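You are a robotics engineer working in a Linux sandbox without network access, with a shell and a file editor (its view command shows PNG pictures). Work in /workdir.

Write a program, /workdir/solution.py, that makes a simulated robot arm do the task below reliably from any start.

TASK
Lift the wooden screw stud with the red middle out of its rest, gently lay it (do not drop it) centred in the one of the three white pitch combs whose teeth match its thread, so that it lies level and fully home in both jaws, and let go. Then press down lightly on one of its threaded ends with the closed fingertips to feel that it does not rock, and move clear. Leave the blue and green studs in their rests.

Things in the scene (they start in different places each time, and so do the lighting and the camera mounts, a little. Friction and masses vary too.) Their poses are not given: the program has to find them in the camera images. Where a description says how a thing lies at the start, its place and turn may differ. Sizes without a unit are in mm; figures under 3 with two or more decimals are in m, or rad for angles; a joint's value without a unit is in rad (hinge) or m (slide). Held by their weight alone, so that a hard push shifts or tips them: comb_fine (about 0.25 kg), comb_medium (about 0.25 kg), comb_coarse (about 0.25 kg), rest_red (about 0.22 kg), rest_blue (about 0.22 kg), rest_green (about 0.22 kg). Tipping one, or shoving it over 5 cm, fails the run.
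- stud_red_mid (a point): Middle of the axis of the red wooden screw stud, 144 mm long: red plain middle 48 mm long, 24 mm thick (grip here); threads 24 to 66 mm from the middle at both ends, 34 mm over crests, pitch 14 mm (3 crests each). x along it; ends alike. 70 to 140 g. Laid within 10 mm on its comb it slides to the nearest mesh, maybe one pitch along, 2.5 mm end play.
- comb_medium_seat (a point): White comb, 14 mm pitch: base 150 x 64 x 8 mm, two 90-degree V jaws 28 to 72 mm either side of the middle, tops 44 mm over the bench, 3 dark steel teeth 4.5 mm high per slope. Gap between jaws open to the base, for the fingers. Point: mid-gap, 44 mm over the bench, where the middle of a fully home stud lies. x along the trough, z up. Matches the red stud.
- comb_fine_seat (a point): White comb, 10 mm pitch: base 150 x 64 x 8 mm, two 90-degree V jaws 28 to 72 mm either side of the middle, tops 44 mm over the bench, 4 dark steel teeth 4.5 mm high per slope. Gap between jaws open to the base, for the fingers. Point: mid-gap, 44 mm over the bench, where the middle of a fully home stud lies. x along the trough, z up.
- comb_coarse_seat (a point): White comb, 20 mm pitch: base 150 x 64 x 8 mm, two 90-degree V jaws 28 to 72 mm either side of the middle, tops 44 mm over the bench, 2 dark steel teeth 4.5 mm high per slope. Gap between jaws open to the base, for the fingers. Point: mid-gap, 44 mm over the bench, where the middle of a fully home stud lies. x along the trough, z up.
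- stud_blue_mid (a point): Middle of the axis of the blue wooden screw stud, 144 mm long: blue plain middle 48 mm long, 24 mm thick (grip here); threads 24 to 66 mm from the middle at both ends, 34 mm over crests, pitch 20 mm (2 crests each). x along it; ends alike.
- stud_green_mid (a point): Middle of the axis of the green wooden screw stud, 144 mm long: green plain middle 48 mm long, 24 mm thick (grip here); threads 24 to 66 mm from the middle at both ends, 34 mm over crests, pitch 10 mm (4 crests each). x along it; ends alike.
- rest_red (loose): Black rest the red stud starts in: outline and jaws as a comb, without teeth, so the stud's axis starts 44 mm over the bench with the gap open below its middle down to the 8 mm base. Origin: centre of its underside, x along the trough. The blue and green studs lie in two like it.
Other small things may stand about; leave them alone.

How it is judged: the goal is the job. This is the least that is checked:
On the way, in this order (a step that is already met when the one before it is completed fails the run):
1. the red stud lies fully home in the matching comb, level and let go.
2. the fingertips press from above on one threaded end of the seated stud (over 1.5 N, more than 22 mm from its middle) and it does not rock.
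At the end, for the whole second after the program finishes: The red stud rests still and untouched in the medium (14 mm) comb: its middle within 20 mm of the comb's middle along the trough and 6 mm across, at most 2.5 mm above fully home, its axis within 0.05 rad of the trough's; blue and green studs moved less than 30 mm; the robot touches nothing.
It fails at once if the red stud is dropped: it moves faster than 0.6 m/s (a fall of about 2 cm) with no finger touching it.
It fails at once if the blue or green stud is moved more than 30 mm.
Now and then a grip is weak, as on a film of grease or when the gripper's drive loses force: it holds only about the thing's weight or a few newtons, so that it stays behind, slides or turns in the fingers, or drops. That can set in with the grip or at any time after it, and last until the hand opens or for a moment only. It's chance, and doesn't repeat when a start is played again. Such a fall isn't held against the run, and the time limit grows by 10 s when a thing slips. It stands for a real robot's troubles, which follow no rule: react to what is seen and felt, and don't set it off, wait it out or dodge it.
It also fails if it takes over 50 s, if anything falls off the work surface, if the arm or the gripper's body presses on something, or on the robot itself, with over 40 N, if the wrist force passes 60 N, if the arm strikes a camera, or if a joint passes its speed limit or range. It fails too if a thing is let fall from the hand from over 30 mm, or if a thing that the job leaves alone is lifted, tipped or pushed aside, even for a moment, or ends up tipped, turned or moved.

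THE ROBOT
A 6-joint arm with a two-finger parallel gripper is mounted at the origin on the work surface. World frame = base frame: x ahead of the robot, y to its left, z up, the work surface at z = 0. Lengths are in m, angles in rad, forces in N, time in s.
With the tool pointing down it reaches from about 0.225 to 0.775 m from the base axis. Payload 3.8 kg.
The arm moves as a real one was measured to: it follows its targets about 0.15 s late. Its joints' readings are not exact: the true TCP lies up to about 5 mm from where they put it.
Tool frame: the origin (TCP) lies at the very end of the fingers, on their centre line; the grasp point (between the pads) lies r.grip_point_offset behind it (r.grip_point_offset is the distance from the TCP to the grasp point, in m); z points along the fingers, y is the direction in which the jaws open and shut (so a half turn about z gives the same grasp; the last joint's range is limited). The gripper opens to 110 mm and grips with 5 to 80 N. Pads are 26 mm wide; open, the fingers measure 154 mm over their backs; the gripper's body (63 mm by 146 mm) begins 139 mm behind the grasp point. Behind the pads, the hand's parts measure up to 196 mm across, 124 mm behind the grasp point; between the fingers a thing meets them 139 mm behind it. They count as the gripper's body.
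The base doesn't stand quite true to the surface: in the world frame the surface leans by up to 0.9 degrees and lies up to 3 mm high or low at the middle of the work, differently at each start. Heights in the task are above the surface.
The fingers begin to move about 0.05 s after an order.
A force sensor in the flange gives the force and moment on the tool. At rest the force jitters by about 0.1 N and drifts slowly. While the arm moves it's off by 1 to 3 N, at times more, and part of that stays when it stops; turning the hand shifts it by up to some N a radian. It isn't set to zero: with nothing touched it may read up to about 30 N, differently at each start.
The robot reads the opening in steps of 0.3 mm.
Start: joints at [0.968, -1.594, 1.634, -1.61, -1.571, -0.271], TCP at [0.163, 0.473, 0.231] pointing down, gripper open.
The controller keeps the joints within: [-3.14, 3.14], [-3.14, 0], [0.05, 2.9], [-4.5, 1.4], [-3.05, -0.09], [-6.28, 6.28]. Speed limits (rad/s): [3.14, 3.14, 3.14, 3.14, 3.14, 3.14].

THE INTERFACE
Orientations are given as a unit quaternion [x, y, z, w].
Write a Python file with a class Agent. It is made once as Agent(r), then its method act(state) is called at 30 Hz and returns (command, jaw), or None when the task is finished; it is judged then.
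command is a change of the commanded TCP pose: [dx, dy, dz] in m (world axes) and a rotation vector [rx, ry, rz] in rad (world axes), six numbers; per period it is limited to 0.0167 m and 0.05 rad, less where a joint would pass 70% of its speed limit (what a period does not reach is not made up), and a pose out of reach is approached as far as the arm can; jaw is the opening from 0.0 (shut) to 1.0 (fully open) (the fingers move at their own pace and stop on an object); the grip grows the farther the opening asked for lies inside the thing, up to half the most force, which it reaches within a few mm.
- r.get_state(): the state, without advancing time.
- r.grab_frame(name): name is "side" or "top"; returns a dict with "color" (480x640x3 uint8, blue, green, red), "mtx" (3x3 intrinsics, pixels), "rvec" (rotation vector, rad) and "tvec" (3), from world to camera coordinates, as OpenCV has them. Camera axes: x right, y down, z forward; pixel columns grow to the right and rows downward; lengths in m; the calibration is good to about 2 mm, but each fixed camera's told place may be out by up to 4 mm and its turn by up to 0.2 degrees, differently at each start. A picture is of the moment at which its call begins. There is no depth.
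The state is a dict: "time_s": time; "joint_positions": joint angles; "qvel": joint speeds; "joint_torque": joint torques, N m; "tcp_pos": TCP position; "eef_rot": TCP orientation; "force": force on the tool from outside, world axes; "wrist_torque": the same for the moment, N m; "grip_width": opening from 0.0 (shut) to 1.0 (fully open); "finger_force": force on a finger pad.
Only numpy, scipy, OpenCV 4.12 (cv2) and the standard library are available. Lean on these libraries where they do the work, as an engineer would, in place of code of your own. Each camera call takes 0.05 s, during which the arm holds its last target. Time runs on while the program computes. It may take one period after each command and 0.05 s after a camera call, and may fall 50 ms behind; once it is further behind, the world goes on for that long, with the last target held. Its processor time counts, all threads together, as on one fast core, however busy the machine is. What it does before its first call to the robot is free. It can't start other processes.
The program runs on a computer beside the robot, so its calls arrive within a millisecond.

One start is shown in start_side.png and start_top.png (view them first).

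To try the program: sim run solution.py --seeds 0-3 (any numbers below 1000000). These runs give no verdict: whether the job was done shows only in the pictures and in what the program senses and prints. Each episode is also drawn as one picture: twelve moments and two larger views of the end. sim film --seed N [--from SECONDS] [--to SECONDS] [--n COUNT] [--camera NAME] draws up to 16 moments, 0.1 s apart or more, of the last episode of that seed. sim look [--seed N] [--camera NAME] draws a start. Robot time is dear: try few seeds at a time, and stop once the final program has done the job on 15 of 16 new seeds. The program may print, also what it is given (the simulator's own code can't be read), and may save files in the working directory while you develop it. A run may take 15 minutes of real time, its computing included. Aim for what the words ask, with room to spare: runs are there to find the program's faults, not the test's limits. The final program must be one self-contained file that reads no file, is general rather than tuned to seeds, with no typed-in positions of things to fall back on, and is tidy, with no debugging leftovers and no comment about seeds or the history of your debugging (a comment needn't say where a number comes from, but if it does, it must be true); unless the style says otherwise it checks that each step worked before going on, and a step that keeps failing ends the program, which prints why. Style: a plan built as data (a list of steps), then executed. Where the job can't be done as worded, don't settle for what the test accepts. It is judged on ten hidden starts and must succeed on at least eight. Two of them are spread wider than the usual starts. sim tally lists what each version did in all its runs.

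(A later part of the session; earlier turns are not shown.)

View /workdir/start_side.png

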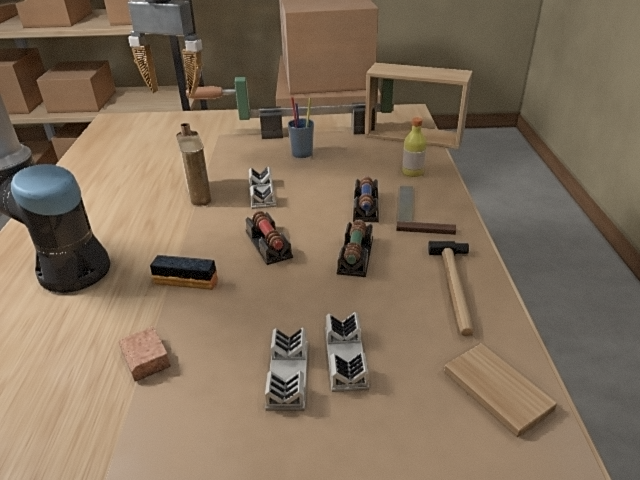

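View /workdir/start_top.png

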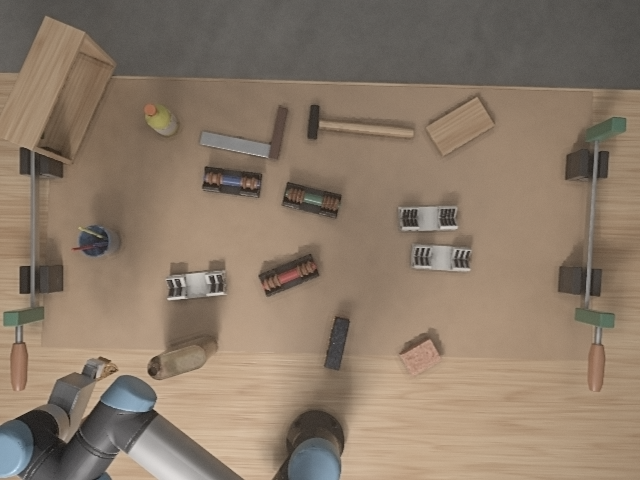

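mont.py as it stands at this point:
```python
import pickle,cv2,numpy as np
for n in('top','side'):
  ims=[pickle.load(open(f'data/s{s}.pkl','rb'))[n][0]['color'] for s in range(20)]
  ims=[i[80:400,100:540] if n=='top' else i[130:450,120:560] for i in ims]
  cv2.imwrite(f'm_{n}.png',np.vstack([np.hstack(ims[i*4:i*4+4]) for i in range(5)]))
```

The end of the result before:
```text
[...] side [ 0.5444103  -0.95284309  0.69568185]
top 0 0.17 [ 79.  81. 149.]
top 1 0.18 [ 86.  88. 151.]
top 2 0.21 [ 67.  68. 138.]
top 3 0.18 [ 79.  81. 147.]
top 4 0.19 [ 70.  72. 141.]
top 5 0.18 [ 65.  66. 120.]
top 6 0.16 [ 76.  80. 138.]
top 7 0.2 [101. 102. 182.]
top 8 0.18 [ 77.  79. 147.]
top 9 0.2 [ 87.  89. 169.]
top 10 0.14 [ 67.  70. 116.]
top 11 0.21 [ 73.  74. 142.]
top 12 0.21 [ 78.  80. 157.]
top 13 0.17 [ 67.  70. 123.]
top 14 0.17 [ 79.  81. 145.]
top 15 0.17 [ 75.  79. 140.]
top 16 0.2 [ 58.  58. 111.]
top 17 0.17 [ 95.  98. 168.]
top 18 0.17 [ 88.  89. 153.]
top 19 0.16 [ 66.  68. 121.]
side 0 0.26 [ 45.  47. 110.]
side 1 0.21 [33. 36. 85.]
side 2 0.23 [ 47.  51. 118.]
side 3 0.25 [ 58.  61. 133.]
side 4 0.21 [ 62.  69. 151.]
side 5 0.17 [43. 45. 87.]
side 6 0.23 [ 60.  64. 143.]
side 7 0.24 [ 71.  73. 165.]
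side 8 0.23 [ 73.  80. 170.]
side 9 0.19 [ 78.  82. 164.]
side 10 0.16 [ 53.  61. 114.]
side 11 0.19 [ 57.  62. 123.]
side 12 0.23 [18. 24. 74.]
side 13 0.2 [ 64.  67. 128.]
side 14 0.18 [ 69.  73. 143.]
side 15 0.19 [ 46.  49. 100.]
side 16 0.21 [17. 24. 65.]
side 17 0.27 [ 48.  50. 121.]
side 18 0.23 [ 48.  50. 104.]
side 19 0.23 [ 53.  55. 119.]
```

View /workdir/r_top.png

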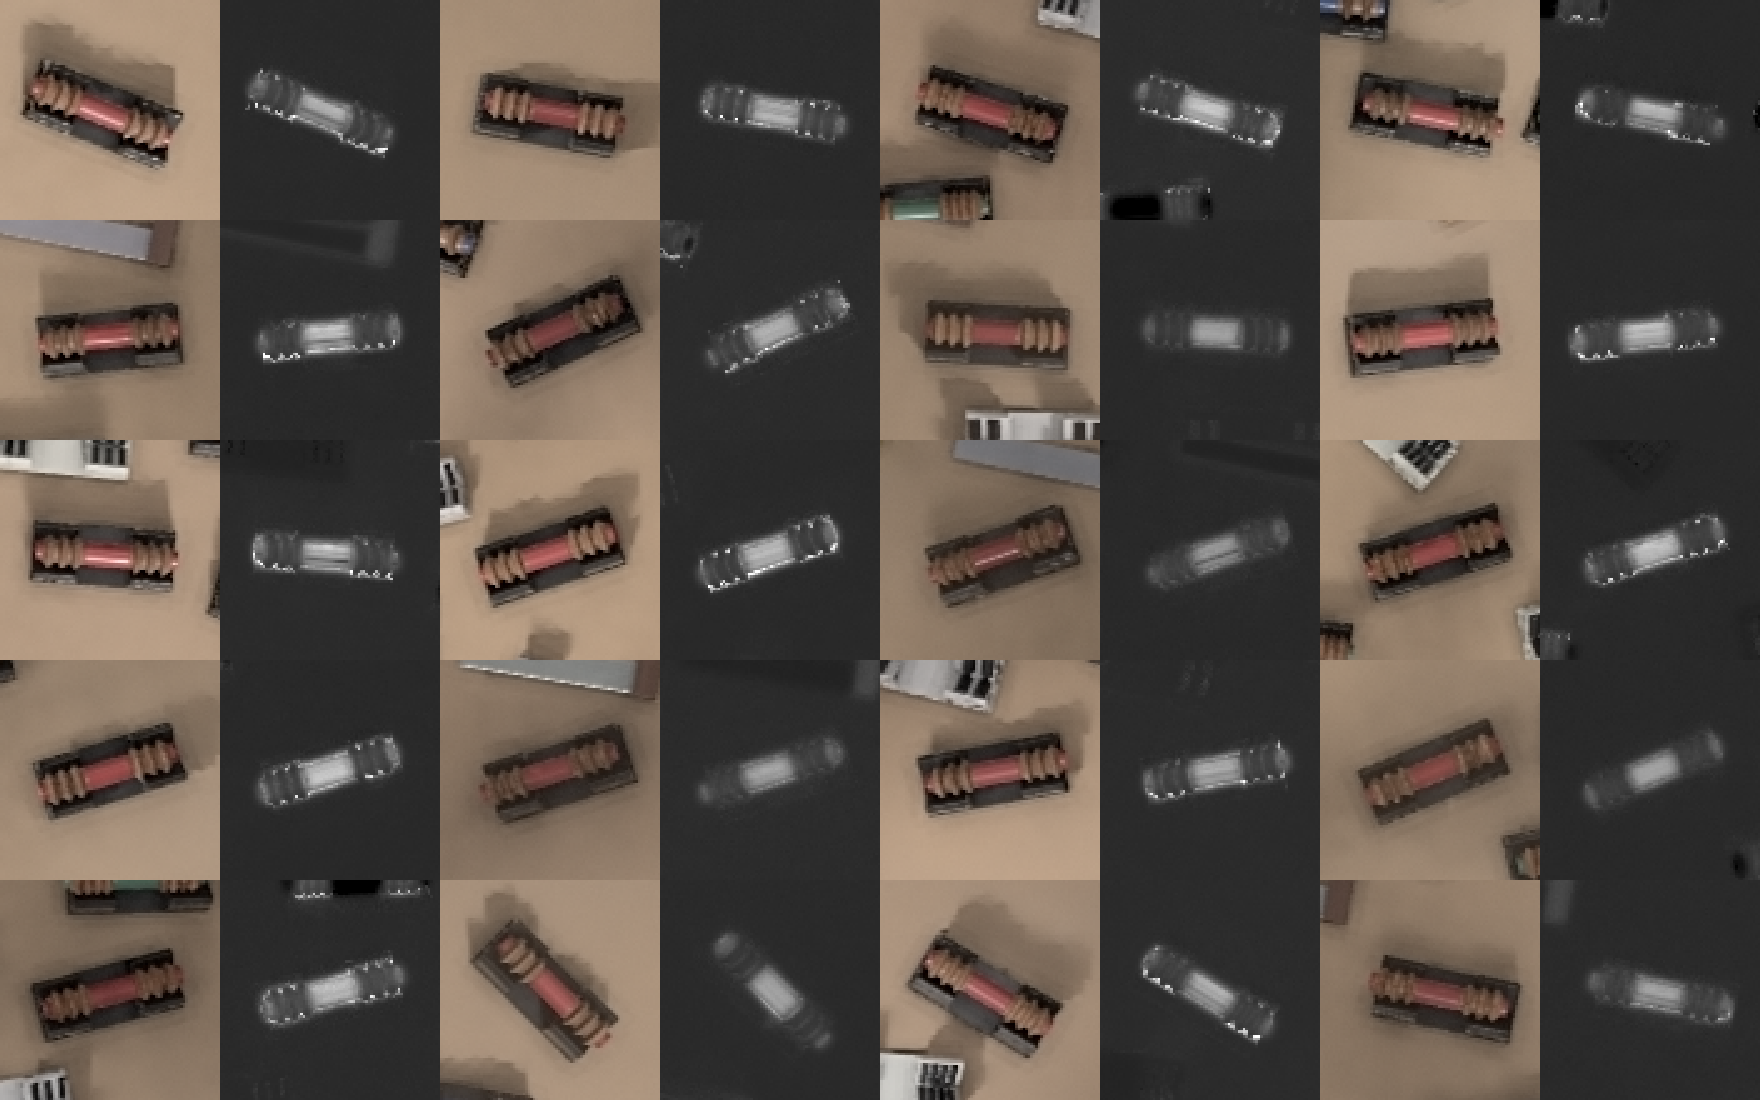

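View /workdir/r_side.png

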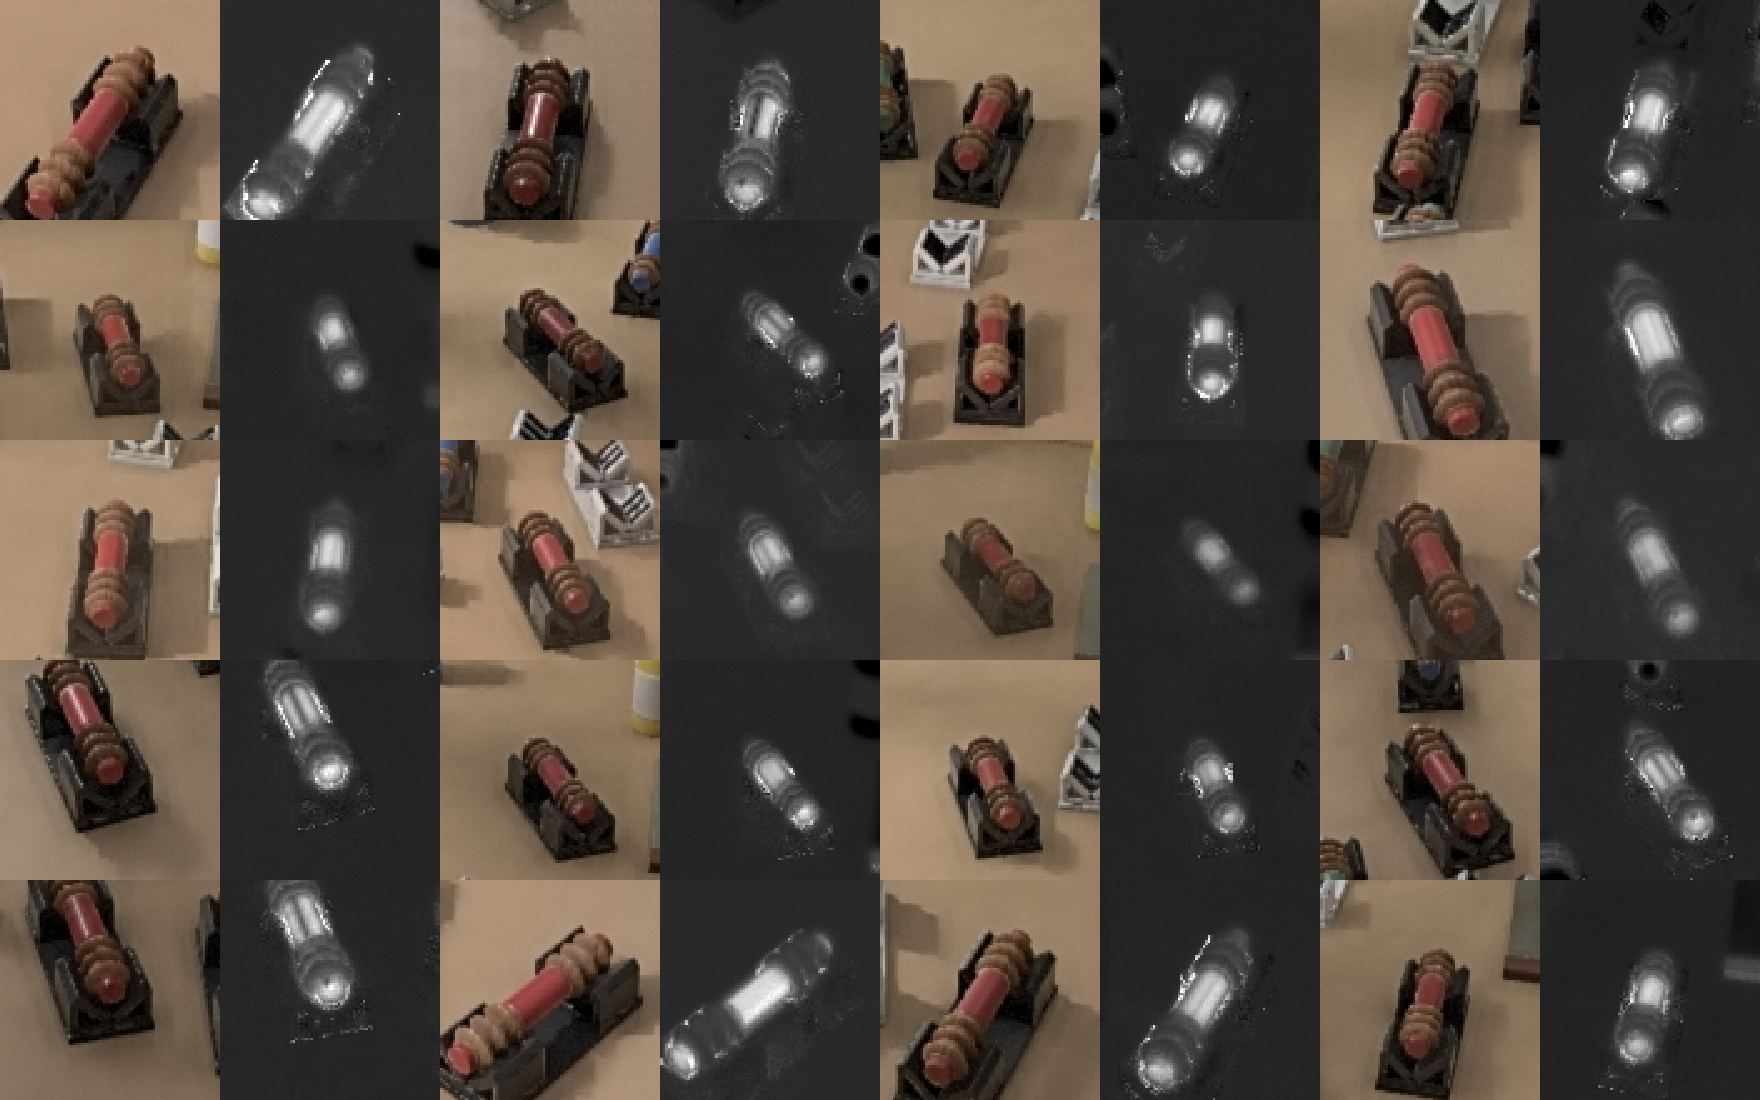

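```bash
cd /workdir; cat > vis.py <<'E'
import cv2
import numpy as np
from scipy.optimize import least_squares
from scipy.spatial.transform import Rotation

cv2.setNumThreads(1)

# ---------------------------------------------------------------- the things
MM = 1e-3
SEAT_HEIGHT = 44 * MM           # stud axis over the bench, in a rest or fully home
CREST_RADIUS = 17 * MM
RED_PITCH = 14                  # mm
TEETH = {10: 4, 14: 3, 20: 2}   # pitch in mm: teeth per slope
UP = np.array([0.0, 0.0, 1.0])
SUPERSAMPLE = 4


class Failure(Exception):
    """A step did not work; the message says why."""


def heading(yaw, pitch=0.0):
    return np.array([np.cos(yaw) * np.cos(pitch), np.sin(yaw) * np.cos(pitch), np.sin(pitch)])


def wrap_half_turn(angle):
    return (angle + np.pi / 2) % np.pi - np.pi / 2


def turn_z(yaw):
    c, s = np.cos(yaw), np.sin(yaw)
    return np.array([[c, -s, 0.0], [s, c, 0.0], [0.0, 0.0, 1.0]])


# ---------------------------------------------------------------- cameras and drawing
class Camera:
    def __init__(self, matrix, rotation, centre):
        self.matrix, self.rotation, self.centre = matrix, rotation, centre

    @classmethod
    def from_frame(cls, frame):
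        rotation = cv2.Rodrigues(np.asarray(frame["rvec"], float))[0]
        return cls(np.asarray(frame["mtx"], float), rotation, -rotation.T @ np.ravel(frame["tvec"]))

    def adjusted(self, shift, turn):
        return Camera(self.matrix, self.rotation @ cv2.Rodrigues(turn)[0], self.centre + shift)

    def project(self, points):
        p = (np.asarray(points) - self.centre) @ (self.matrix @ self.rotation).T
        return p[..., :2] / p[..., 2:]

    def at_height(self, pixel, z):
        ray = np.linalg.solve(self.matrix @ self.rotation, [pixel[0], pixel[1], 1.0])
        return self.centre + ray * (z - self.centre[2]) / ray[2]


class Window:
    """The part of a picture around some points, in which models are drawn and compared."""

    def __init__(self, camera, image, points, margin):
        pixels = camera.project(points).reshape(-1, 2)
        limit = np.array(image.shape[1::-1])
        self.corner = np.clip(pixels.min(0).astype(int) - margin, 0, limit - 8)
        end = np.clip(pixels.max(0).astype(int) + margin + 1, self.corner + 8, limit)
        self.camera, self.size = camera, tuple(int(n) for n in end - self.corner)
        self.image = image[self.corner[1]:end[1], self.corner[0]:end[0]]

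    def canvas(self):
        return np.zeros((self.size[1] * SUPERSAMPLE, self.size[0] * SUPERSAMPLE), np.uint8)

    def vertices(self, points):
        """Canvas coordinates with four fractional bits."""
        pixels = (self.camera.project(points) - self.corner + 0.5) * SUPERSAMPLE - 0.5
        return np.round(pixels * 16).astype(np.int32)

    def shrink(self, canvas, blur):
        small = cv2.resize(canvas, self.size, interpolation=cv2.INTER_AREA)
        return cv2.GaussianBlur(small.astype(np.float32), (0, 0), blur)


# ---------------------------------------------------------------- combs
def prism(x0, x1, section):
    """The six faces of a four-sided prism along x; section is anticlockwise in (y, z)."""
    a, b = ([(x, y, z) for y, z in section] for x in (x0, x1))
    sides = [[a[i], a[(i + 1) % 4], b[(i + 1) % 4], b[i]] for i in range(4)]
    return np.array(sides + [a[::-1], b]) * MM


class CombModel:
    """Faces of a comb about its seat point. Like faces share a label, and so a colour."""

    def __init__(self, pitch, tooth=None):
        tooth = tooth or 0.3 * pitch
        apex = -17 * np.sqrt(2)
        solids = [(prism(-75, 75, [(-32, -44), (32, -44), (32, -36), (-32, -36)]), 0, 0, 0)]
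        for end in (-1, 1):
            for side in (-1, 1):
                def on_slope(along, over):
                    return side * (along - over) / np.sqrt(2), apex + (along + over) / np.sqrt(2)
                wall = [(side * y, z) for y, z in ((25, -36), (30, -36), (30, -6), (25, -6))]
                plate = [on_slope(*p) for p in ((0, -8), (34, -8), (34, 0), (0, 0))]
                ridge = [on_slope(*p) for p in ((2, 0), (31, 0), (31, 4.5), (2, 4.5))]
                span = sorted((28 * end, 72 * end))
                solids += [(prism(*span, wall[::side]), 1, end, side), (prism(*span, plate[::side]), 2, end, side)]
                for i in range(1, TEETH[pitch] + 1):
                    x = end * (24 + i * pitch)
                    solids.append((prism(x - tooth / 2, x + tooth / 2, ridge[::side]), 3, end, side))
        self.faces = np.concatenate([s[0] for s in solids])
        self.part, self.end, self.side = (np.repeat([s[i] for s in solids], 6) for i in (1, 2, 3))
        self.normals = np.cross(self.faces[:, 1] - self.faces[:, 0], self.faces[:, 2] - self.faces[:, 1])
        self.labels = 1 + np.tile(np.arange(6), len(solids)) + 6 * self.part + 24 * (self.side > 0)
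        self.is_tooth = np.zeros(256, bool)
        self.is_tooth[self.labels[self.part == 3]] = True

    def draw(self, window, seat, yaw):
        turn = turn_z(yaw)
        eye = (window.camera.centre - seat) @ turn
        facing = np.einsum("ij,ij->i", self.normals, eye - self.faces[:, 0]) > 0
        order = np.lexsort((self.part, self.side * eye[1], self.end * eye[0], self.part > 0))
        vertices = window.vertices(self.faces @ turn.T + seat)
        canvas = window.canvas()
        for i in order[facing[order]]:
            cv2.fillConvexPoly(canvas, vertices[i], int(self.labels[i]), cv2.LINE_8, 4)
        return canvas


COMB_MODELS = {pitch: CombModel(pitch) for pitch in TEETH}


def whiteness(image):
    """Blue, which tells white from the tan bench, less a little red."""
    return (image[..., 0] - 0.3 * image[..., 2]).astype(np.float32)


def comb_candidates(camera, image, count):
    """Rough (x, y, yaw) of the best matches to: grey all over, bright gap, dark teeth each side."""
    cell = 4 * MM
    xs, ys = np.arange(0.1, 0.9, cell), np.arange(-0.65, 0.65, cell)
    grid = np.stack(np.broadcast_arrays(xs[None], ys[:, None], 0.6 * SEAT_HEIGHT), -1)
    plan = cv2.remap(image, camera.project(grid).astype(np.float32), None, cv2.INTER_LINEAR,
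                     borderMode=cv2.BORDER_REPLICATE)
    bench = cv2.medianBlur(plan.astype(np.uint8), 61).astype(np.float32) + 1
    blue, _, red = cv2.split(plan / bench)
    bright, neutral = np.minimum(blue, 1.6), np.clip((blue - red) / (blue + red + 0.1) * 8, -0.3, 1)
    u, v = np.meshgrid(*[np.arange(-20, 21) * cell / MM] * 2)
    yaws = np.arange(24) * np.pi / 24
    scores = []
    for yaw in yaws:
        x, y = u * np.cos(yaw) + v * np.sin(yaw), np.abs(v * np.cos(yaw) - u * np.sin(yaw))

        def mean(feature, region):
            return cv2.filter2D(feature, -1, region.astype(np.float32) / region.sum())
        gap = mean(bright, (np.abs(x) < 26) & (y < 26))
        jaws = np.maximum(*[mean(bright, (np.abs(x - end) < 16) & (y < 18)) for end in (-52, 52)])
        grey = np.minimum(*[mean(neutral, (np.abs(x - end) < 36) & (y < 30)) for end in (-36, 36)])
        scores.append(np.clip(gap - jaws, 0, 0.5) * np.clip(grey, 0, None) * gap)
    scores = np.array(scores)
    best, found = scores.max(0), []
    for _ in range(count):
        row, column = np.unravel_index(best.argmax(), best.shape)
        found.append((xs[column], ys[row], yaws[scores[:, row, column].argmax()], best.max()))
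        cv2.circle(best, (int(column), int(row)), int(55 * MM / cell), 0, -1)
    return found


def fit_comb(camera, image, model, pose, search=0):
    """Refine (x, y, yaw) of a comb in one picture; also give how well the drawing matches (0 to 1)."""
    pose = np.array(pose, float)

    def draw(p):
        return model.draw(window, np.array([p[0], p[1], SEAT_HEIGHT]), p[2])

    def frame(margin):
        corners = model.faces @ turn_z(pose[2]).T + [pose[0], pose[1], SEAT_HEIGHT]
        return Window(camera, image, corners, margin)

    if search:
        window = frame(3)
        shades = np.where(model.is_tooth, 30, 200).astype(np.uint8)
        shades[0] = 110
        template = window.shrink(cv2.LUT(draw(pose), shades), 0.8)
        wide = frame(3 + search)
        match = cv2.matchTemplate(whiteness(wide.image), template, cv2.TM_CCOEFF_NORMED)
        shift = np.array(cv2.minMaxLoc(match)[3]) + wide.corner - window.corner
        pose[:2] = camera.at_height(camera.project([pose[0], pose[1], SEAT_HEIGHT]) + shift, SEAT_HEIGHT)[:2]
    window = frame(6)
    seen = np.clip(whiteness(window.image), 0, 255)
    fine = cv2.resize(seen, None, fx=SUPERSAMPLE, fy=SUPERSAMPLE, interpolation=cv2.INTER_CUBIC)
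    steps = np.array([0.7 * MM, 0.7 * MM, 0.012])
    for blur in (1.5, 1.0, 0.6, 0.6, 0.6, 0.6):
        labels = draw(pose)
        shades = np.bincount(labels.ravel(), fine.ravel(), 256) / np.maximum(np.bincount(labels.ravel(), None, 256), 1)
        shades = np.clip(shades, 0, 255).astype(np.uint8)
        drawn = window.shrink(cv2.LUT(labels, shades), blur)
        near = window.shrink(np.uint8(labels > 0) * 255, 1.0) > 12
        error = (cv2.GaussianBlur(seen, (0, 0), blur - 0.2) - drawn)[near]
        slopes = np.stack([(window.shrink(cv2.LUT(draw(pose + d), shades), blur)
                            - window.shrink(cv2.LUT(draw(pose - d), shades), blur))[near] / 2
                           for d in np.diag(steps)], 1)
        weight = 1 / np.sqrt(1 + (error / (2 * error.std())) ** 2)
        pose += steps * np.clip(np.linalg.lstsq(slopes * weight[:, None], error * weight, rcond=None)[0], -5, 5)
    return pose, 1 - error.var() / (error + drawn[near]).var()
E
cat > t1.py <<'E'
import pickle,time
from vis import *
tiles=[]
for s in range(20):
    d=pickle.load(open(f'data/s{s}.pkl','rb'))
    cam={n:Camera.from_frame(d[n][0]) for n in('top','side')}
    im={n:np.mean([f['color'] for f in d[n]],0).astype('f4') for n in cam}
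    t=time.process_time()
    c=comb_candidates(cam['top'],im['top'],5); t1=time.process_time()-t
    print(s,np.round([x[3] for x in c],2),round(t1,2))
    for x in c[:3]:
        f={p:fit_comb(cam['top'],im['top'],m,x[:3]) for p,m in COMB_MODELS.items()}
        p=max(f,key=lambda p:f[p][1])
        g=fit_comb(cam['side'],im['side'],COMB_MODELS[p],f[p][0],8)
        print('   ',p,np.round([v[1] for v in f.values()],2),f[p][0].round(3),((g[0]-f[p][0])*1e3).round(1),round(g[1],2))
        if s<4:
          for n,po in(('top',f[p][0]),('side',g[0])):
            seat=np.r_[po[:2],.044]
            w=Window(cam[n],im[n],seat+[0,0,-.02],42); L=COMB_MODELS[p].draw(w,seat,po[2])
            a=cv2.resize(w.image,None,fx=4,fy=4,interpolation=2).clip(0,255).astype('u1'); 
            sh=(np.bincount(L.ravel(),a[...,0].ravel(),256)/np.maximum(1,np.bincount(L.ravel(),None,256))).astype('u1')
            tiles.append(np.hstack([a,cv2.cvtColor(sh[L],8)]))
    print('  t',time.process_time()-t)
cv2.imwrite('z1.png',np.vstack([np.hstack(tiles[i*2:i*2+2]) for i in range(5)]))
E
python3 t1.py
```

View /workdir/z1.png

```text
0 [0.69 0.68 0.62 0.43 0.18] 0.54
    10 [0.78 0.72 0.73] [0.523 0.182 1.362] [-5.8  5.9  3.5] 0.72
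    14 [0.63 0.85 0.63] [ 0.611 -0.031  1.68 ] [-4.9 -0.9  6. ] 0.63
    20 [0.54 0.53 0.69] [ 0.638 -0.275  0.887] [-5.1 -3.6  0.5] 0.79
  t 0.8976721649999999
1 [0.59 0.58 0.54 0.31 0.25] 0.53
    10 [0.65 0.61 0.61] [0.544 0.087 2.237] [  6.1 -14.   -5.1] 0.52
    14 [0.48 0.71 0.49] [4.160e-01 1.000e-03 1.527e+00] [  8.6 -13.    1.6] 0.5
    20 [0.56 0.56 0.74] [ 0.372 -0.197  1.722] [ 6.8 -8.4 -3.8] 0.61
  t 0.8694919059999999
2 [0.73 0.72 0.69 0.53 0.26] 0.7
    14 [0.59 0.81 0.59] [0.692 0.012 1.345] [0.4 2.3 3.4] 0.66
    10 [0.83 0.76 0.78] [ 0.647 -0.19   1.401] [ 0.7 -1.5  6. ] 0.66
    20 [0.54 0.54 0.71] [ 0.511 -0.085  0.822] [ 1.   1.3 13.3] 0.75
  t 1.0619827729999995
3 [0.67 0.62 0.61 0.49 0.24] 0.54
    14 [0.62 0.81 0.61] [0.475 0.313 1.4  ] [  0.8 -10.4   6.4] 0.63
    20 [0.6  0.6  0.77] [ 0.691 -0.135  1.973] [ 0.3 -3.2 -5. ] 0.68
    10 [0.79 0.72 0.73] [0.54  0.136 1.318] [-0.5 -8.5 -4.4] 0.63
  t 0.8502883749999999
4 [0.7  0.67 0.65 0.42 0.19] 0.54
    14 [0.58 0.77 0.58] [ 0.693 -0.035  1.396] [-2.  -4.8  7.4] 0.58
    10 [0.79 0.73 0.74] [ 0.453 -0.168  1.444] [-2.7 -2.8  2.3] 0.6
    20 [0.62 0.62 0.76] [ 0.575 -0.246  1.772] [-0.8 -5.   3.7] 0.64
  t 0.8384400129999996
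5 [0.71 0.7  0.7  0.36 0.22] 0.51
    10 [0.78 0.72 0.73] [ 0.707 -0.08   1.266] [-1.6 -1.2  8.6] 0.71
    20 [0.57 0.57 0.79] [ 0.648 -0.262  1.546] [ 0.2 -6.3  6.3] 0.71
    14 [0.61 0.8  0.61] [ 0.553 -0.005  1.337] [-1.9 -0.1  7.8] 0.53
  t 0.8273151290000005
6 [0.61 0.57 0.55 0.25 0.09] 0.43
    14 [0.6  0.78 0.6 ] [0.412 0.2   1.483] [ 3.1 12.2  1.6] 0.76
    10 [0.8  0.76 0.77] [0.58  0.33  1.397] [ 4.4 10.1 -5.8] 0.8
    20 [0.56 0.56 0.71] [0.502 0.046 1.559] [ 3.4  8.6 -7.3] 0.73
  t 0.7164363280000003
7 [0.73 0.7  0.69 0.66 0.18] 0.56
    14 [0.61 0.81 0.61] [0.578 0.23  1.725] [-3.9  9.5 -1.3] 0.62
    20 [0.65 0.64 0.77] [ 0.626 -0.079  1.68 ] [-3.3  0.5  0.5] 0.65
    10 [0.74 0.66 0.67] [ 0.408 -0.202  1.286] [-3.7 -2.2  4.9] 0.75
  t 0.847661336999999
8 [0.62 0.6  0.56 0.22 0.14] 0.52
    14 [0.6  0.79 0.6 ] [ 0.638 -0.033  1.507] [-0.7 -3.1  0.3] 0.61
    10 [0.8  0.73 0.74] [0.559 0.188 1.321] [-0.7 -3.3  0.9] 0.72
    20 [0.56 0.56 0.76] [0.376 0.254 1.563] [ 0.  -1.6 -2.2] 0.63
  t 0.805769411
9 [0.67 0.66 0.59 0.51 0.26] 0.55
    20 [0.61 0.62 0.75] [0.428 0.071 1.09 ] [-9.8 -1.5  4.2] 0.57
    10 [0.8  0.73 0.74] [ 0.541 -0.164  1.465] [-8.3 -2.3 -0. ] 0.61
    14 [0.54 0.77 0.53] [0.654 0.253 1.779] [-12.5   1.6  -8.8] 0.53
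  t 0.8625584010000011
10 [0.67 0.67 0.63 0.19 0.15] 0.56
    14 [0.64 0.83 0.64] [ 0.479 -0.194  1.74 ] [-4.9  2.   8.9] 0.56
    20 [0.62 0.62 0.79] [ 0.641 -0.255  1.698] [-3.6 -1.2  4.1] 0.64
    10 [0.78 0.73 0.74] [0.47  0.095 1.427] [-6.7  6.7  4.1] 0.71
  t 0.8925362769999996
11 [0.68 0.66 0.61 0.42 0.26] 0.6
    14 [0.61 0.83 0.61] [0.589 0.181 1.389] [ 3.8 -1.   0.3] 0.53
    10 [0.8  0.75 0.77] [ 0.695 -0.089  0.836] [ 4.4  0.3 -3.1] 0.64
    20 [0.63 0.62 0.78] [ 0.477 -0.303  1.736] [ 5.3 -1.6  4.5] 0.62
  t 0.918899712
12 [0.66 0.64 0.63 0.34 0.24] 0.48
    20 [0.59 0.59 0.78] [ 0.67  -0.217  1.721] [-0.9  1.6 10.9] 0.71
    10 [0.69 0.58 0.6 ] [0.622 0.314 1.812] [-4.6 -0.1  2.6] 0.66
    14 [0.49 0.61 0.49] [0.509 0.228 1.373] [-4.   4.7 10.2] 0.42
  t 0.7510068900000011
13 [0.69 0.61 0.56 0.18 0.12] 0.52
    14 [0.66 0.81 0.66] [ 0.565 -0.017  1.322] [-8.9 -3.3 -0.7] 0.57
    20 [0.54 0.55 0.75] [ 0.507 -0.283  1.86 ] [-7.6 -6.1 -1.8] 0.68
    10 [0.71 0.64 0.66] [0.387 0.313 2.062] [-9.3  4.2 -3.7] 0.63
  t 0.846206285000001
14 [0.68 0.65 0.63 0.21 0.18] 0.44
    10 [0.82 0.77 0.78] [ 0.548 -0.284  1.454] [ 0.4 -5.2 -2.4] 0.71
    14 [0.57 0.79 0.56] [ 0.462 -0.1    1.683] [ 0.4 -7.4 -4.1] 0.57
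    20 [0.57 0.56 0.77] [0.654 0.239 1.352] [-0.7 -9.6  4.6] 0.58
  t 0.7211742169999997
15 [0.61 0.57 0.52 0.52 0.15] 0.56
    10 [0.8  0.74 0.75] [ 0.703 -0.122  1.166] [-2.6 -9.4  1. ] 0.66
    14 [0.61 0.78 0.61] [ 0.538 -0.207  1.491] [-1.  -9.6  0.5] 0.6
    20 [0.53 0.52 0.69] [0.627 0.298 2.082] [ 0.9 -4.   0.3] 0.61
  t 0.8633530160000014
16 [0.66 0.65 0.64 0.28 0.24] 0.56
    10 [0.77 0.7  0.72] [0.415 0.133 1.365] [3.4 1.1 3.9] 0.61
    20 [0.48 0.48 0.71] [0.613 0.013 1.445] [3.5 1.7 6.1] 0.61
    14 [0.56 0.77 0.56] [ 0.451 -0.084  1.749] [3.4 2.5 0.2] 0.58
  t 0.8571081199999977
17 [0.61 0.54 0.49 0.33 0.1 ] 0.67
    14 [0.62 0.83 0.62] [0.615 0.183 1.627] [ 1.5  2.5 -8. ] 0.6
    20 [0.63 0.64 0.79] [0.472 0.307 1.814] [ 1.9  1.2 -5.9] 0.64
    10 [0.7  0.65 0.66] [ 0.469 -0.035  1.125] [ 2.  -5.4  4.1] 0.64
  t 0.9776279949999989
18 [0.7  0.64 0.63 0.51 0.22] 0.56
    14 [0.58 0.78 0.58] [0.63  0.286 1.604] [-2.6 12.   0.9] 0.61
    10 [0.79 0.73 0.74] [ 0.523 -0.18   1.524] [-2.3  0.8 -2.3] 0.6
    20 [0.55 0.56 0.69] [0.562 0.078 1.875] [-1.6  5.9  3.6] 0.68
  t 0.8525827929999998
19 [0.71 0.69 0.69 0.46 0.15] 0.47
    14 [0.61 0.86 0.6 ] [ 0.672 -0.207  1.589] [-5.2 -5.7  1.2] 0.64
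    20 [0.66 0.66 0.8 ] [0.551 0.283 1.334] [-5.1 -2.   6.1] 0.62
    10 [0.77 0.67 0.69] [ 0.369 -0.352  1.145] [-4.3 -9.4  5. ] 0.74
  t 0.7390870589999992
```

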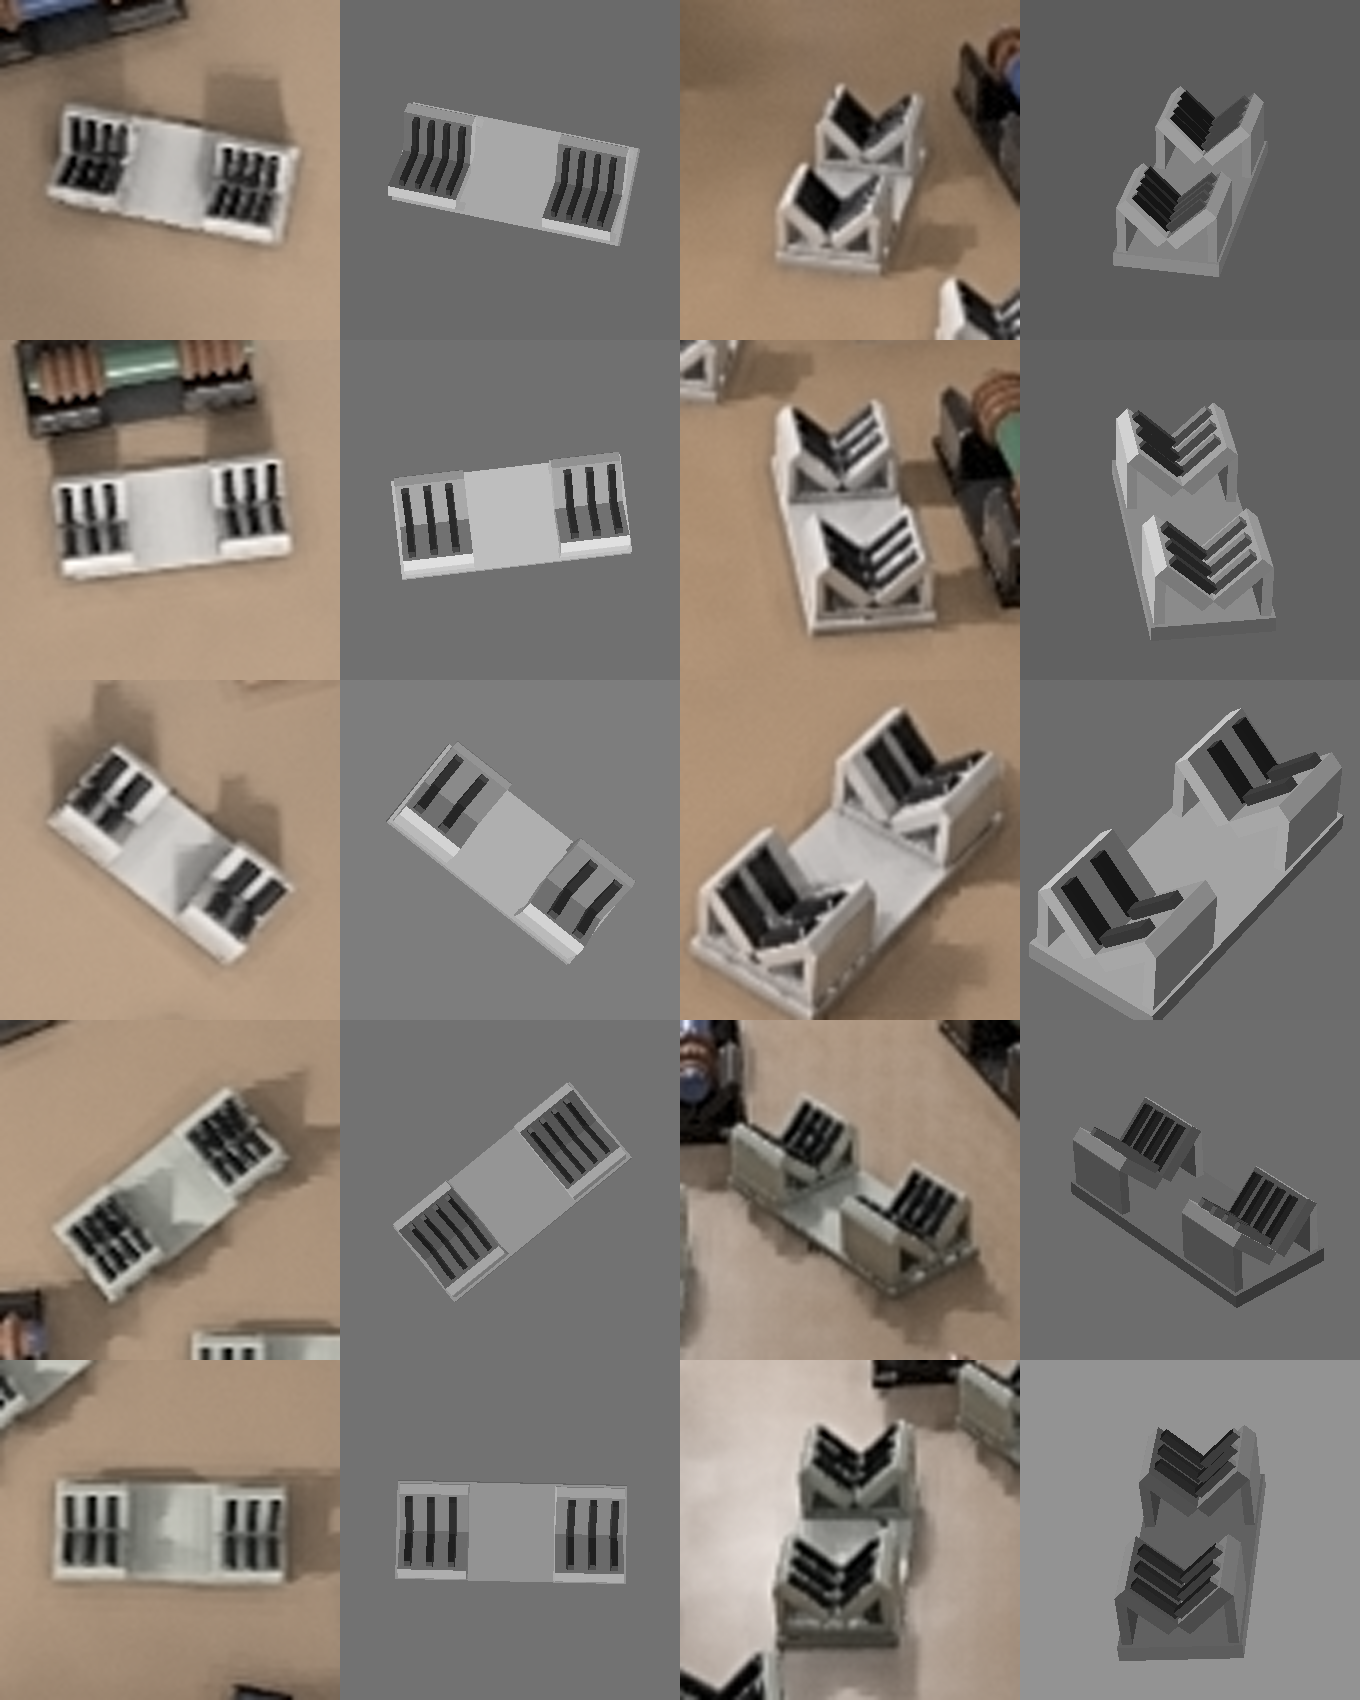

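```bash
cd /workdir; python3 - <<'E'
s=open('vis.py').read()
s=s.replace("def __init__(self, pitch, tooth=None):\n        tooth = tooth or 0.3 * pitch","def __init__(self, pitch, tw=0.45, t0=2,t1=31,th=8,w0=25,w1=30,fl=-31,pl=34,tx=0):\n        tooth = tw * pitch")
s=s.replace("((25, -36), (30, -36), (30, -6), (25, -6))","((w0, -36), (w1, -36), (w1, -6), (w0, -6))")
s=s.replace("((0, -8), (34, -8), (34, 0), (0, 0))","((0, -th), (pl, -th), (pl, 0), (0, 0))")
s=s.replace("((2, 0), (31, 0), (31, 4.5), (2, 4.5))","((t0, 0), (t1, 0), (t1, 4.5), (t0, 4.5))")
s=s.replace("x = end * (24 + i * pitch)","x = end * (24 +tx+ i * pitch)")
s=s.replace("""        for end in (-1, 1):
            for side""","""        for end in (-1, 1):
            span = sorted((28 * end, 72 * end))
            solids.append((prism(*span, [(-w1, -36), (w1, -36), (w1, fl), (-w1, fl)]), 1, end, 0))
            for side""")
s=s.replace("                span = sorted((28 * end, 72 * end))\n                solids += [(prism(*span, wall[::side]), 1, end, side), (prism(*span, plate[::side]), 2, end, side)]","                solids += [(prism(*span, wall[::side]), 2, end, side), (prism(*span, plate[::side]), 3, end, side)]")
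s=s.replace("ridge[::side]), 3,","ridge[::side]), 4,").replace("+ 24 * (self","+ 30 * (self").replace("self.part == 3","self.part == 4").replace("self.end * eye[0], self.part > 0","self.part > 1, self.end * eye[0], self.part > 0")
open('vis.py','w').write(s)
E
cat > t2.py <<'E'
import pickle,time
from vis import *
from multiprocessing import Pool
D=[]
for s in range(8):
    d=pickle.load(open(f'data/s{s}.pkl','rb'))
    cam={n:Camera.from_frame(d[n][0]) for n in('top','side')}
    im={n:np.mean([f['color'] for f in d[n]],0).astype('f4') for n in cam}
    for x in comb_candidates(cam['top'],im['top'],3):
        f={p:fit_comb(cam['top'],im['top'],m,x[:3]) for p,m in COMB_MODELS.items()}
        p=max(f,key=lambda p:f[p][1])
        g=fit_comb(cam['side'],im['side'],COMB_MODELS[p],f[p][0],8)
        D+=[(cam['top'],im['top'],p,f[p][0]),(cam['side'],im['side'],p,g[0])]
def sc(k):
    M={p:CombModel(p,**k) for p in TEETH}
    return np.mean([fit_comb(c,i,M[p],po)[1] for c,i,p,po in D])
k=dict(tw=0.45, t0=2,t1=31,th=8,w0=25,w1=30,fl=-31,pl=34,tx=0)
st=dict(tw=.05,t0=1.5,t1=1,th=1,w0=1,w1=.7,fl=1,pl=1,tx=.5)
with Pool(4) as P:
  for it in range(2):
    for n in k:
        c=[{**k,n:k[n]+j*st[n]} for j in(-2,-1,0,1,2)]
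        r=P.map(sc,c); k=c[np.argmax(r)]; print(n,k[n],np.round(r,3))
print(k)
E
python3 t2.py
```

```text
tw 0.55 [0.783 0.788 0.792 0.793 0.793]
t0 2.0 [0.792 0.792 0.793 0.793 0.79 ]
t1 31 [0.786 0.792 0.793 0.789 0.784]
th 6 [0.799 0.797 0.793 0.787 0.78 ]
w0 26 [0.796 0.797 0.799 0.799 0.798]
w1 31.4 [0.788 0.793 0.799 0.803 0.805]
fl -29 [0.802 0.803 0.805 0.807 0.808]
pl 33 [0.809 0.81  0.808 0.803 0.797]
tx 0.0 [0.791 0.805 0.81  0.809 0.801]
tw 0.5 [0.812 0.812 0.81  0.807 0.803]
t0 3.5 [0.812 0.812 0.812 0.813 0.81 ]
t1 31 [0.806 0.811 0.813 0.81  0.805]
th 6 [0.803 0.81  0.813 0.812 0.809]
w0 26 [0.811 0.812 0.813 0.812 0.81 ]
w1 31.4 [0.808 0.811 0.813 0.811 0.807]
fl -29 [0.809 0.811 0.813 0.813 0.813]
pl 33 [0.806 0.811 0.813 0.809 0.803]
tx 0.0 [0.793 0.806 0.813 0.811 0.803]
{'tw': 0.5, 't0': 3.5, 't1': 31, 'th': 6, 'w0': 26, 'w1': 31.4, 'fl': -29, 'pl': 33, 'tx': 0.0}
```

```bash
cd /workdir; python3 - <<'E'
s=open('vis.py').read()
a=s.index("class CombModel"); b=s.index("        self.faces = np.conc")
s=s[:a]+'''class CombModel:
    """Faces of a comb about its seat point. Like faces share a label, and so a colour."""
    BASE, FLOOR, WALL, SLOPE, TOOTH = range(5)

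    def __init__(self, pitch):
        def box(y0, y1, z0, z1):
            return [(y0, z0), (y1, z0), (y1, z1), (y0, z1)]

        def on_slope(section, side):
            return [(side * (a - b) / 2 ** 0.5, (a + b) / 2 ** 0.5 - 24) for a, b in section][::side]

        solids = [(prism(-75, 75, box(-32, 32, -44, -36)), self.BASE, 0, 0)]
        for end in (-1, 1):
            span = sorted((28 * end, 72 * end))
            solids.append((prism(*span, box(-31, 31, -36, -29)), self.FLOOR, end, 0))
            for side in (-1, 1):
                solids.append((prism(*span, box(*sorted((26 * side, 31 * side)), -36, -6)), self.WALL, end, side))
                solids.append((prism(*span, on_slope(box(0, 33.5, -6, 0), side)), self.SLOPE, end, side))
                for x in end * (24 + pitch * np.arange(1, TEETH[pitch] + 1)):
                    tooth = prism(x - pitch / 4, x + pitch / 4, on_slope(box(3, 31, 0, 4.5), side))
                    solids.append((tooth, self.TOOTH, end, side))
'''+s[b:]
s=s.replace("self.part == 4","self.part == self.TOOTH").replace("self.part > 1, self.end * eye[0], self.part > 0","self.part > self.FLOOR, self.end * eye[0],\n                            self.part > self.BASE")
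s=s.replace("yaws[scores[:, row, column].argmax()], best.max())","yaws[scores[:, row, column].argmax()])")
s=s.replace("yaws = np.arange(24) * np.pi / 24","yaws = np.arange(20) * np.pi / 20")
s+='''

def find_combs(camera, image):
    """The (x, y, yaw) of each comb by pitch: the best-matching three that do not overlap."""
    fits = {pitch: [] for pitch in TEETH}
    for rough in comb_candidates(camera, image, 6):
        for pitch, model in COMB_MODELS.items():
            fits[pitch].append(fit_comb(camera, image, model, rough))
    choices = [c for c in product(*fits.values())
               if all(np.linalg.norm(a[0][:2] - b[0][:2]) > 60 * MM for a, b in combinations(c, 2))]
    if not choices:
        raise Failure("three separate combs are not to be seen")
    best = dict(zip(TEETH, max(choices, key=lambda c: sum(match for _, match in c))))
    if best[RED_PITCH][1] < 0.5:
        raise Failure("nothing looks enough like the medium comb")
    return {pitch: pose for pitch, (pose, _) in best.items()}


def reconcile(cameras, sightings):
    """Most likely cameras, bench plane and seat points, given each comb's pixel in each camera.

    The cameras' errors and the bench's lean are weighted by their stated tolerances.
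    """
    names = list(cameras)
    start = np.array([cameras["top"].at_height(p, SEAT_HEIGHT)[:2] for p in sightings["top"]])
    middle = start.mean(0)
    spread = np.r_[np.tile([2 * MM] * 3 + [0.0017] * 3, 2), 0.008, 0.008, 2.5 * MM]

    def unpack(v):
        errors = v[:15] * spread
        adjusted = {n: cameras[n].adjusted(*errors[6 * i:6 * i + 6].reshape(2, 3)) for i, n in enumerate(names)}
        xy = start + v[15:].reshape(-1, 2) * MM
        return adjusted, np.c_[xy, SEAT_HEIGHT + (xy - middle) @ errors[12:14] + errors[14]]

    def residuals(v):
        adjusted, seats = unpack(v)
        return np.concatenate([v[:15]] + [(adjusted[n].project(seats) - sightings[n]).ravel() / 0.25 for n in names])

    return unpack(least_squares(residuals, np.zeros(15 + start.size), loss="soft_l1", f_scale=2.0).x)


# ---------------------------------------------------------------- the red stud
def stud_sections():
    """The stud as cone sections along its axis: (x0, radius0, x1, radius1, shade), in mm."""
    half = [(66, 11, 72, 11, 255)]
    for crest in (31, 45, 59):
        half += [(crest - 7, 12, crest - 1, 17, 40), (crest - 1, 17, crest + 7, 12, 40)]
    mirrored = [(-x1, r1, -x0, r0, shade) for x0, r0, x1, r1, shade in half]
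    return np.array(sorted(half + mirrored + [(-24, 12, 24, 12, 255)]), float)


STUD_SECTIONS = stud_sections()
RING = np.linspace(0, 2 * np.pi, 16, endpoint=False)


def redness(image):
    """High on red paint, slight on the wooden threads, nil on the bench and on all that is grey."""
    blue, green, red = cv2.split(image)
    return np.maximum(red - green - np.abs(green - blue), 0)


def draw_stud(window, pose):
    """The redness expected of a stud at pose (x, y, z, yaw, pitch)."""
    axis, across = heading(*pose[3:]), heading(pose[3] + np.pi / 2)
    ring = np.outer(np.cos(RING), across) + np.outer(np.sin(RING), np.cross(axis, across))
    x, radius = STUD_SECTIONS[:, [0, 2], None, None] * MM, STUD_SECTIONS[:, [1, 3], None, None] * MM
    vertices = window.vertices(pose[:3] + x * axis + radius * ring).reshape(len(x), -1, 2)
    eye = (window.camera.centre - pose[:3]) @ axis
    canvas = window.canvas()
    for i in np.argsort(-np.abs(x.mean(1).ravel() - eye)):
        cv2.fillConvexPoly(canvas, cv2.convexHull(vertices[i]), int(STUD_SECTIONS[i, 4]), cv2.LINE_8, 4)
    return window.shrink(canvas, 1.6) / 255
'''
s=s.replace("import cv2\n","from itertools import combinations, product\n\nimport cv2\n",1)
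open('vis.py','w').write(s)
E
cat > stud0.py <<'E'
def fit_stud(cameras, images, pose):
    pose=np.array(pose,float)
    ends=pose[:3]+np.outer([-1,1],heading(*pose[3:]))*0.075
    ws=[Window(cameras[n],redness(images[n]),ends,16) for n in cameras]
    steps=np.array([MM,MM,MM,.02,.02])
    for it in range(8):
        A=[];e=[];q=[]
        for w in ws:
            m=draw_stud(w,pose); g=(m*w.image).sum()/(m*m).sum()
            err=(w.image/g-m).ravel(); e.append(err); q.append(1-(err**2).sum()/((w.image/g)**2).sum())
            A.append(np.stack([(draw_stud(w,pose+d)-draw_stud(w,pose-d)).ravel()/2 for d in np.diag(steps)],1))
        pose+=steps*np.clip(np.linalg.lstsq(np.vstack(A),np.concatenate(e),rcond=None)[0],-4,4)
    return pose,q
def rough_stud(cam,im):
    f=cv2.blur(redness(im),(7,7)); y,x=np.unravel_index(f.argmax(),f.shape)
    f=cv2.blur(redness(im)*(im[...,2]>1.5*im[...,1]),(7,7)); f[:100]=0;f[400:]=0; f[:,:150]=0;y,x=np.unravel_index(f.argmax(),f.shape)
    p=cam.at_height((x,y),.044)
    w=Window(cam,redness(im),p,40)
    c=[np.r_[p,a,0] for a in np.arange(16)*np.pi/16]
    return max(c,key=lambda p:(draw_stud(w,p)*w.image).sum())
def survey(cam,im):
    combs=find_combs(cam['top'],im['top'])
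    side={p:fit_comb(cam['side'],im['side'],COMB_MODELS[p],po,10) for p,po in combs.items()}
    sg={'top':np.array([cam['top'].project([*po[:2],.044]) for po in combs.values()]),'side':np.array([cam['side'].project([*po[0][:2],.044]) for po in side.values()])}
    c2,seats=reconcile(cam,sg)
    return c2,seats,combs,side,sg
E
cat > t3.py <<'E'
import pickle,time
from vis import *
exec(open('stud0.py').read())
np.set_printoptions(suppress=True,linewidth=200)
for s in range(20):
    d=pickle.load(open(f'data/s{s}.pkl','rb'))
    cam={n:Camera.from_frame(d[n][0]) for n in('top','side')}
    im={n:np.mean([f['color'] for f in d[n]],0).astype('f4') for n in cam}
    t=time.process_time()
    c2,seats,combs,side,sg=survey(cam,im); t1=time.process_time()
    p,q=fit_stud(c2,im,rough_stud(c2['top'],im['top']))
    print(s,(seats[:,2]*1e3).round(1),'res',max(np.abs(c2[n].project(seats)-sg[n]).max() for n in cam).round(2),'dyaw',np.round([side[k][0][2]-combs[k][2] for k in combs],3),np.round([v[1] for v in side.values()],2),p.round(4),np.round(q,2),round(t1-t,2),round(time.process_time()-t1,2))
E
python3 t3.py
```

```text
0 [46.5 44.1 41.5] res 0.06 dyaw [0.003 0.003 0.006] [0.82 0.8  0.88] [ 0.4291 -0.3204  0.0423  1.202   0.0006] [0.97 0.95] 0.97 0.1
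1 [40.8 40.8 42.7] res 3.42 dyaw [-0.011 -0.024 -0.003] [0.69 0.32 0.74] [ 0.58   -0.1763  0.0427  1.3717 -0.0141] [0.97 0.93] 0.93 0.09
2 [43.4 45.1 43.9] res 0.1 dyaw [0.005 0.005 0.012] [0.84 0.79 0.84] [ 0.577   0.1392  0.0457  1.3053 -0.0003] [0.97 0.96] 0.92 0.09
3 [42.8 41.8 44.4] res 0.18 dyaw [-0.003  0.006 -0.004] [0.76 0.76 0.8 ] [ 0.5073 -0.0788  0.0412  1.4085 -0.0199] [0.99 0.92] 0.93 0.09
4 [44.3 42.9 43.1] res 0.26 dyaw [-0.002  0.004  0.002] [0.83 0.79 0.82] [ 0.646   0.1787  0.0439  1.707  -0.0037] [0.98 0.93] 1.0 0.1
5 [44.4 44.8 41.2] res 0.32 dyaw [0.007 0.005 0.006] [0.81 0.71 0.82] [0.5851 0.2032 0.0501 1.9861 0.0183] [0.94 0.95] 1.02 0.09
6 [45.  46.1 45.3] res 0.18 dyaw [-0.006  0.    -0.005] [0.85 0.83 0.84] [0.6151 0.0886 0.0439 1.5334 0.003 ] [0.97 0.97] 0.83 0.07
7 [41.8 47.4 44.1] res 0.11 dyaw [-0.    -0.    -0.002] [0.85 0.76 0.84] [ 0.6226 -0.3115  0.0429  1.7145 -0.0168] [0.98 0.92] 0.9 0.09
8 [43.5 43.5 43.7] res 0.06 dyaw [ 0.001  0.    -0.003] [0.84 0.81 0.8 ] [ 0.5185 -0.0826  0.0441  1.529  -0.0153] [0.97 0.93] 0.91 0.09
9 [43.4 43.9 44.4] res 0.1 dyaw [-0.     0.     0.001] [0.78 0.76 0.81] [0.5867 0.0896 0.0443 1.8713 0.0057] [0.98 0.91] 0.94 0.09
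10 [47.  44.8 42.8] res 0.19 dyaw [0.005 0.004 0.002] [0.83 0.78 0.84] [0.6605 0.2707 0.0476 1.9336 0.0066] [0.96 0.93] 0.95 0.09
11 [44.2 44.4 42.9] res 0.1 dyaw [-0.004 -0.002  0.002] [0.81 0.75 0.81] [ 0.5578 -0.1324  0.0451  1.8728 -0.004 ] [0.98 0.93] 0.95 0.1
12 [43.8 43.7 45.4] res 0.21 dyaw [0.004 0.004 0.013] [0.79 0.67 0.82] [ 0.4824 -0.1226  0.044   1.8708 -0.019 ] [0.98 0.97] 0.9 0.09
13 [47.2 43.3 40.3] res 0.08 dyaw [-0.006 -0.001 -0.003] [0.78 0.75 0.82] [0.6516 0.2293 0.0441 1.8759 0.0242] [0.95 0.95] 0.99 0.09
14 [43.3 42.5 42.2] res 0.09 dyaw [-0.003 -0.003  0.003] [0.81 0.73 0.74] [ 0.5428  0.1594  0.0418  1.7748 -0.0036] [0.97 0.94] 1.03 0.09
15 [41.3 40.5 45.3] res 0.21 dyaw [-0.     0.    -0.009] [0.81 0.74 0.73] [ 0.5007 -0.0147  0.0424  1.9756  0.0043] [0.98 0.96] 1.01 0.1
16 [44.  44.8 44.6] res 0.05 dyaw [0.001 0.003 0.003] [0.74 0.72 0.76] [ 0.5749 -0.1997  0.0455  1.8007 -0.0256] [0.96 0.96] 0.93 0.09
17 [41.1 44.8 44.8] res 0.17 dyaw [ 0.004 -0.003 -0.005] [0.74 0.71 0.77] [ 0.5574 -0.3102  0.0385  0.8092  0.0083] [0.96 0.97] 0.95 0.1
18 [42.4 47.5 45.2] res 0.07 dyaw [-0.001  0.005 -0.002] [0.75 0.74 0.78] [ 0.6158 -0.2762  0.0433  1.0662 -0.0105] [0.95 0.94] 0.88 0.11
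19 [40.1 43.5 45.6] res 0.08 dyaw [ 0.004 -0.002  0.009] [0.87 0.8  0.78] [ 0.6507  0.0198  0.0446  1.3691 -0.0051] [0.97 0.95] 1.03 0.09
```

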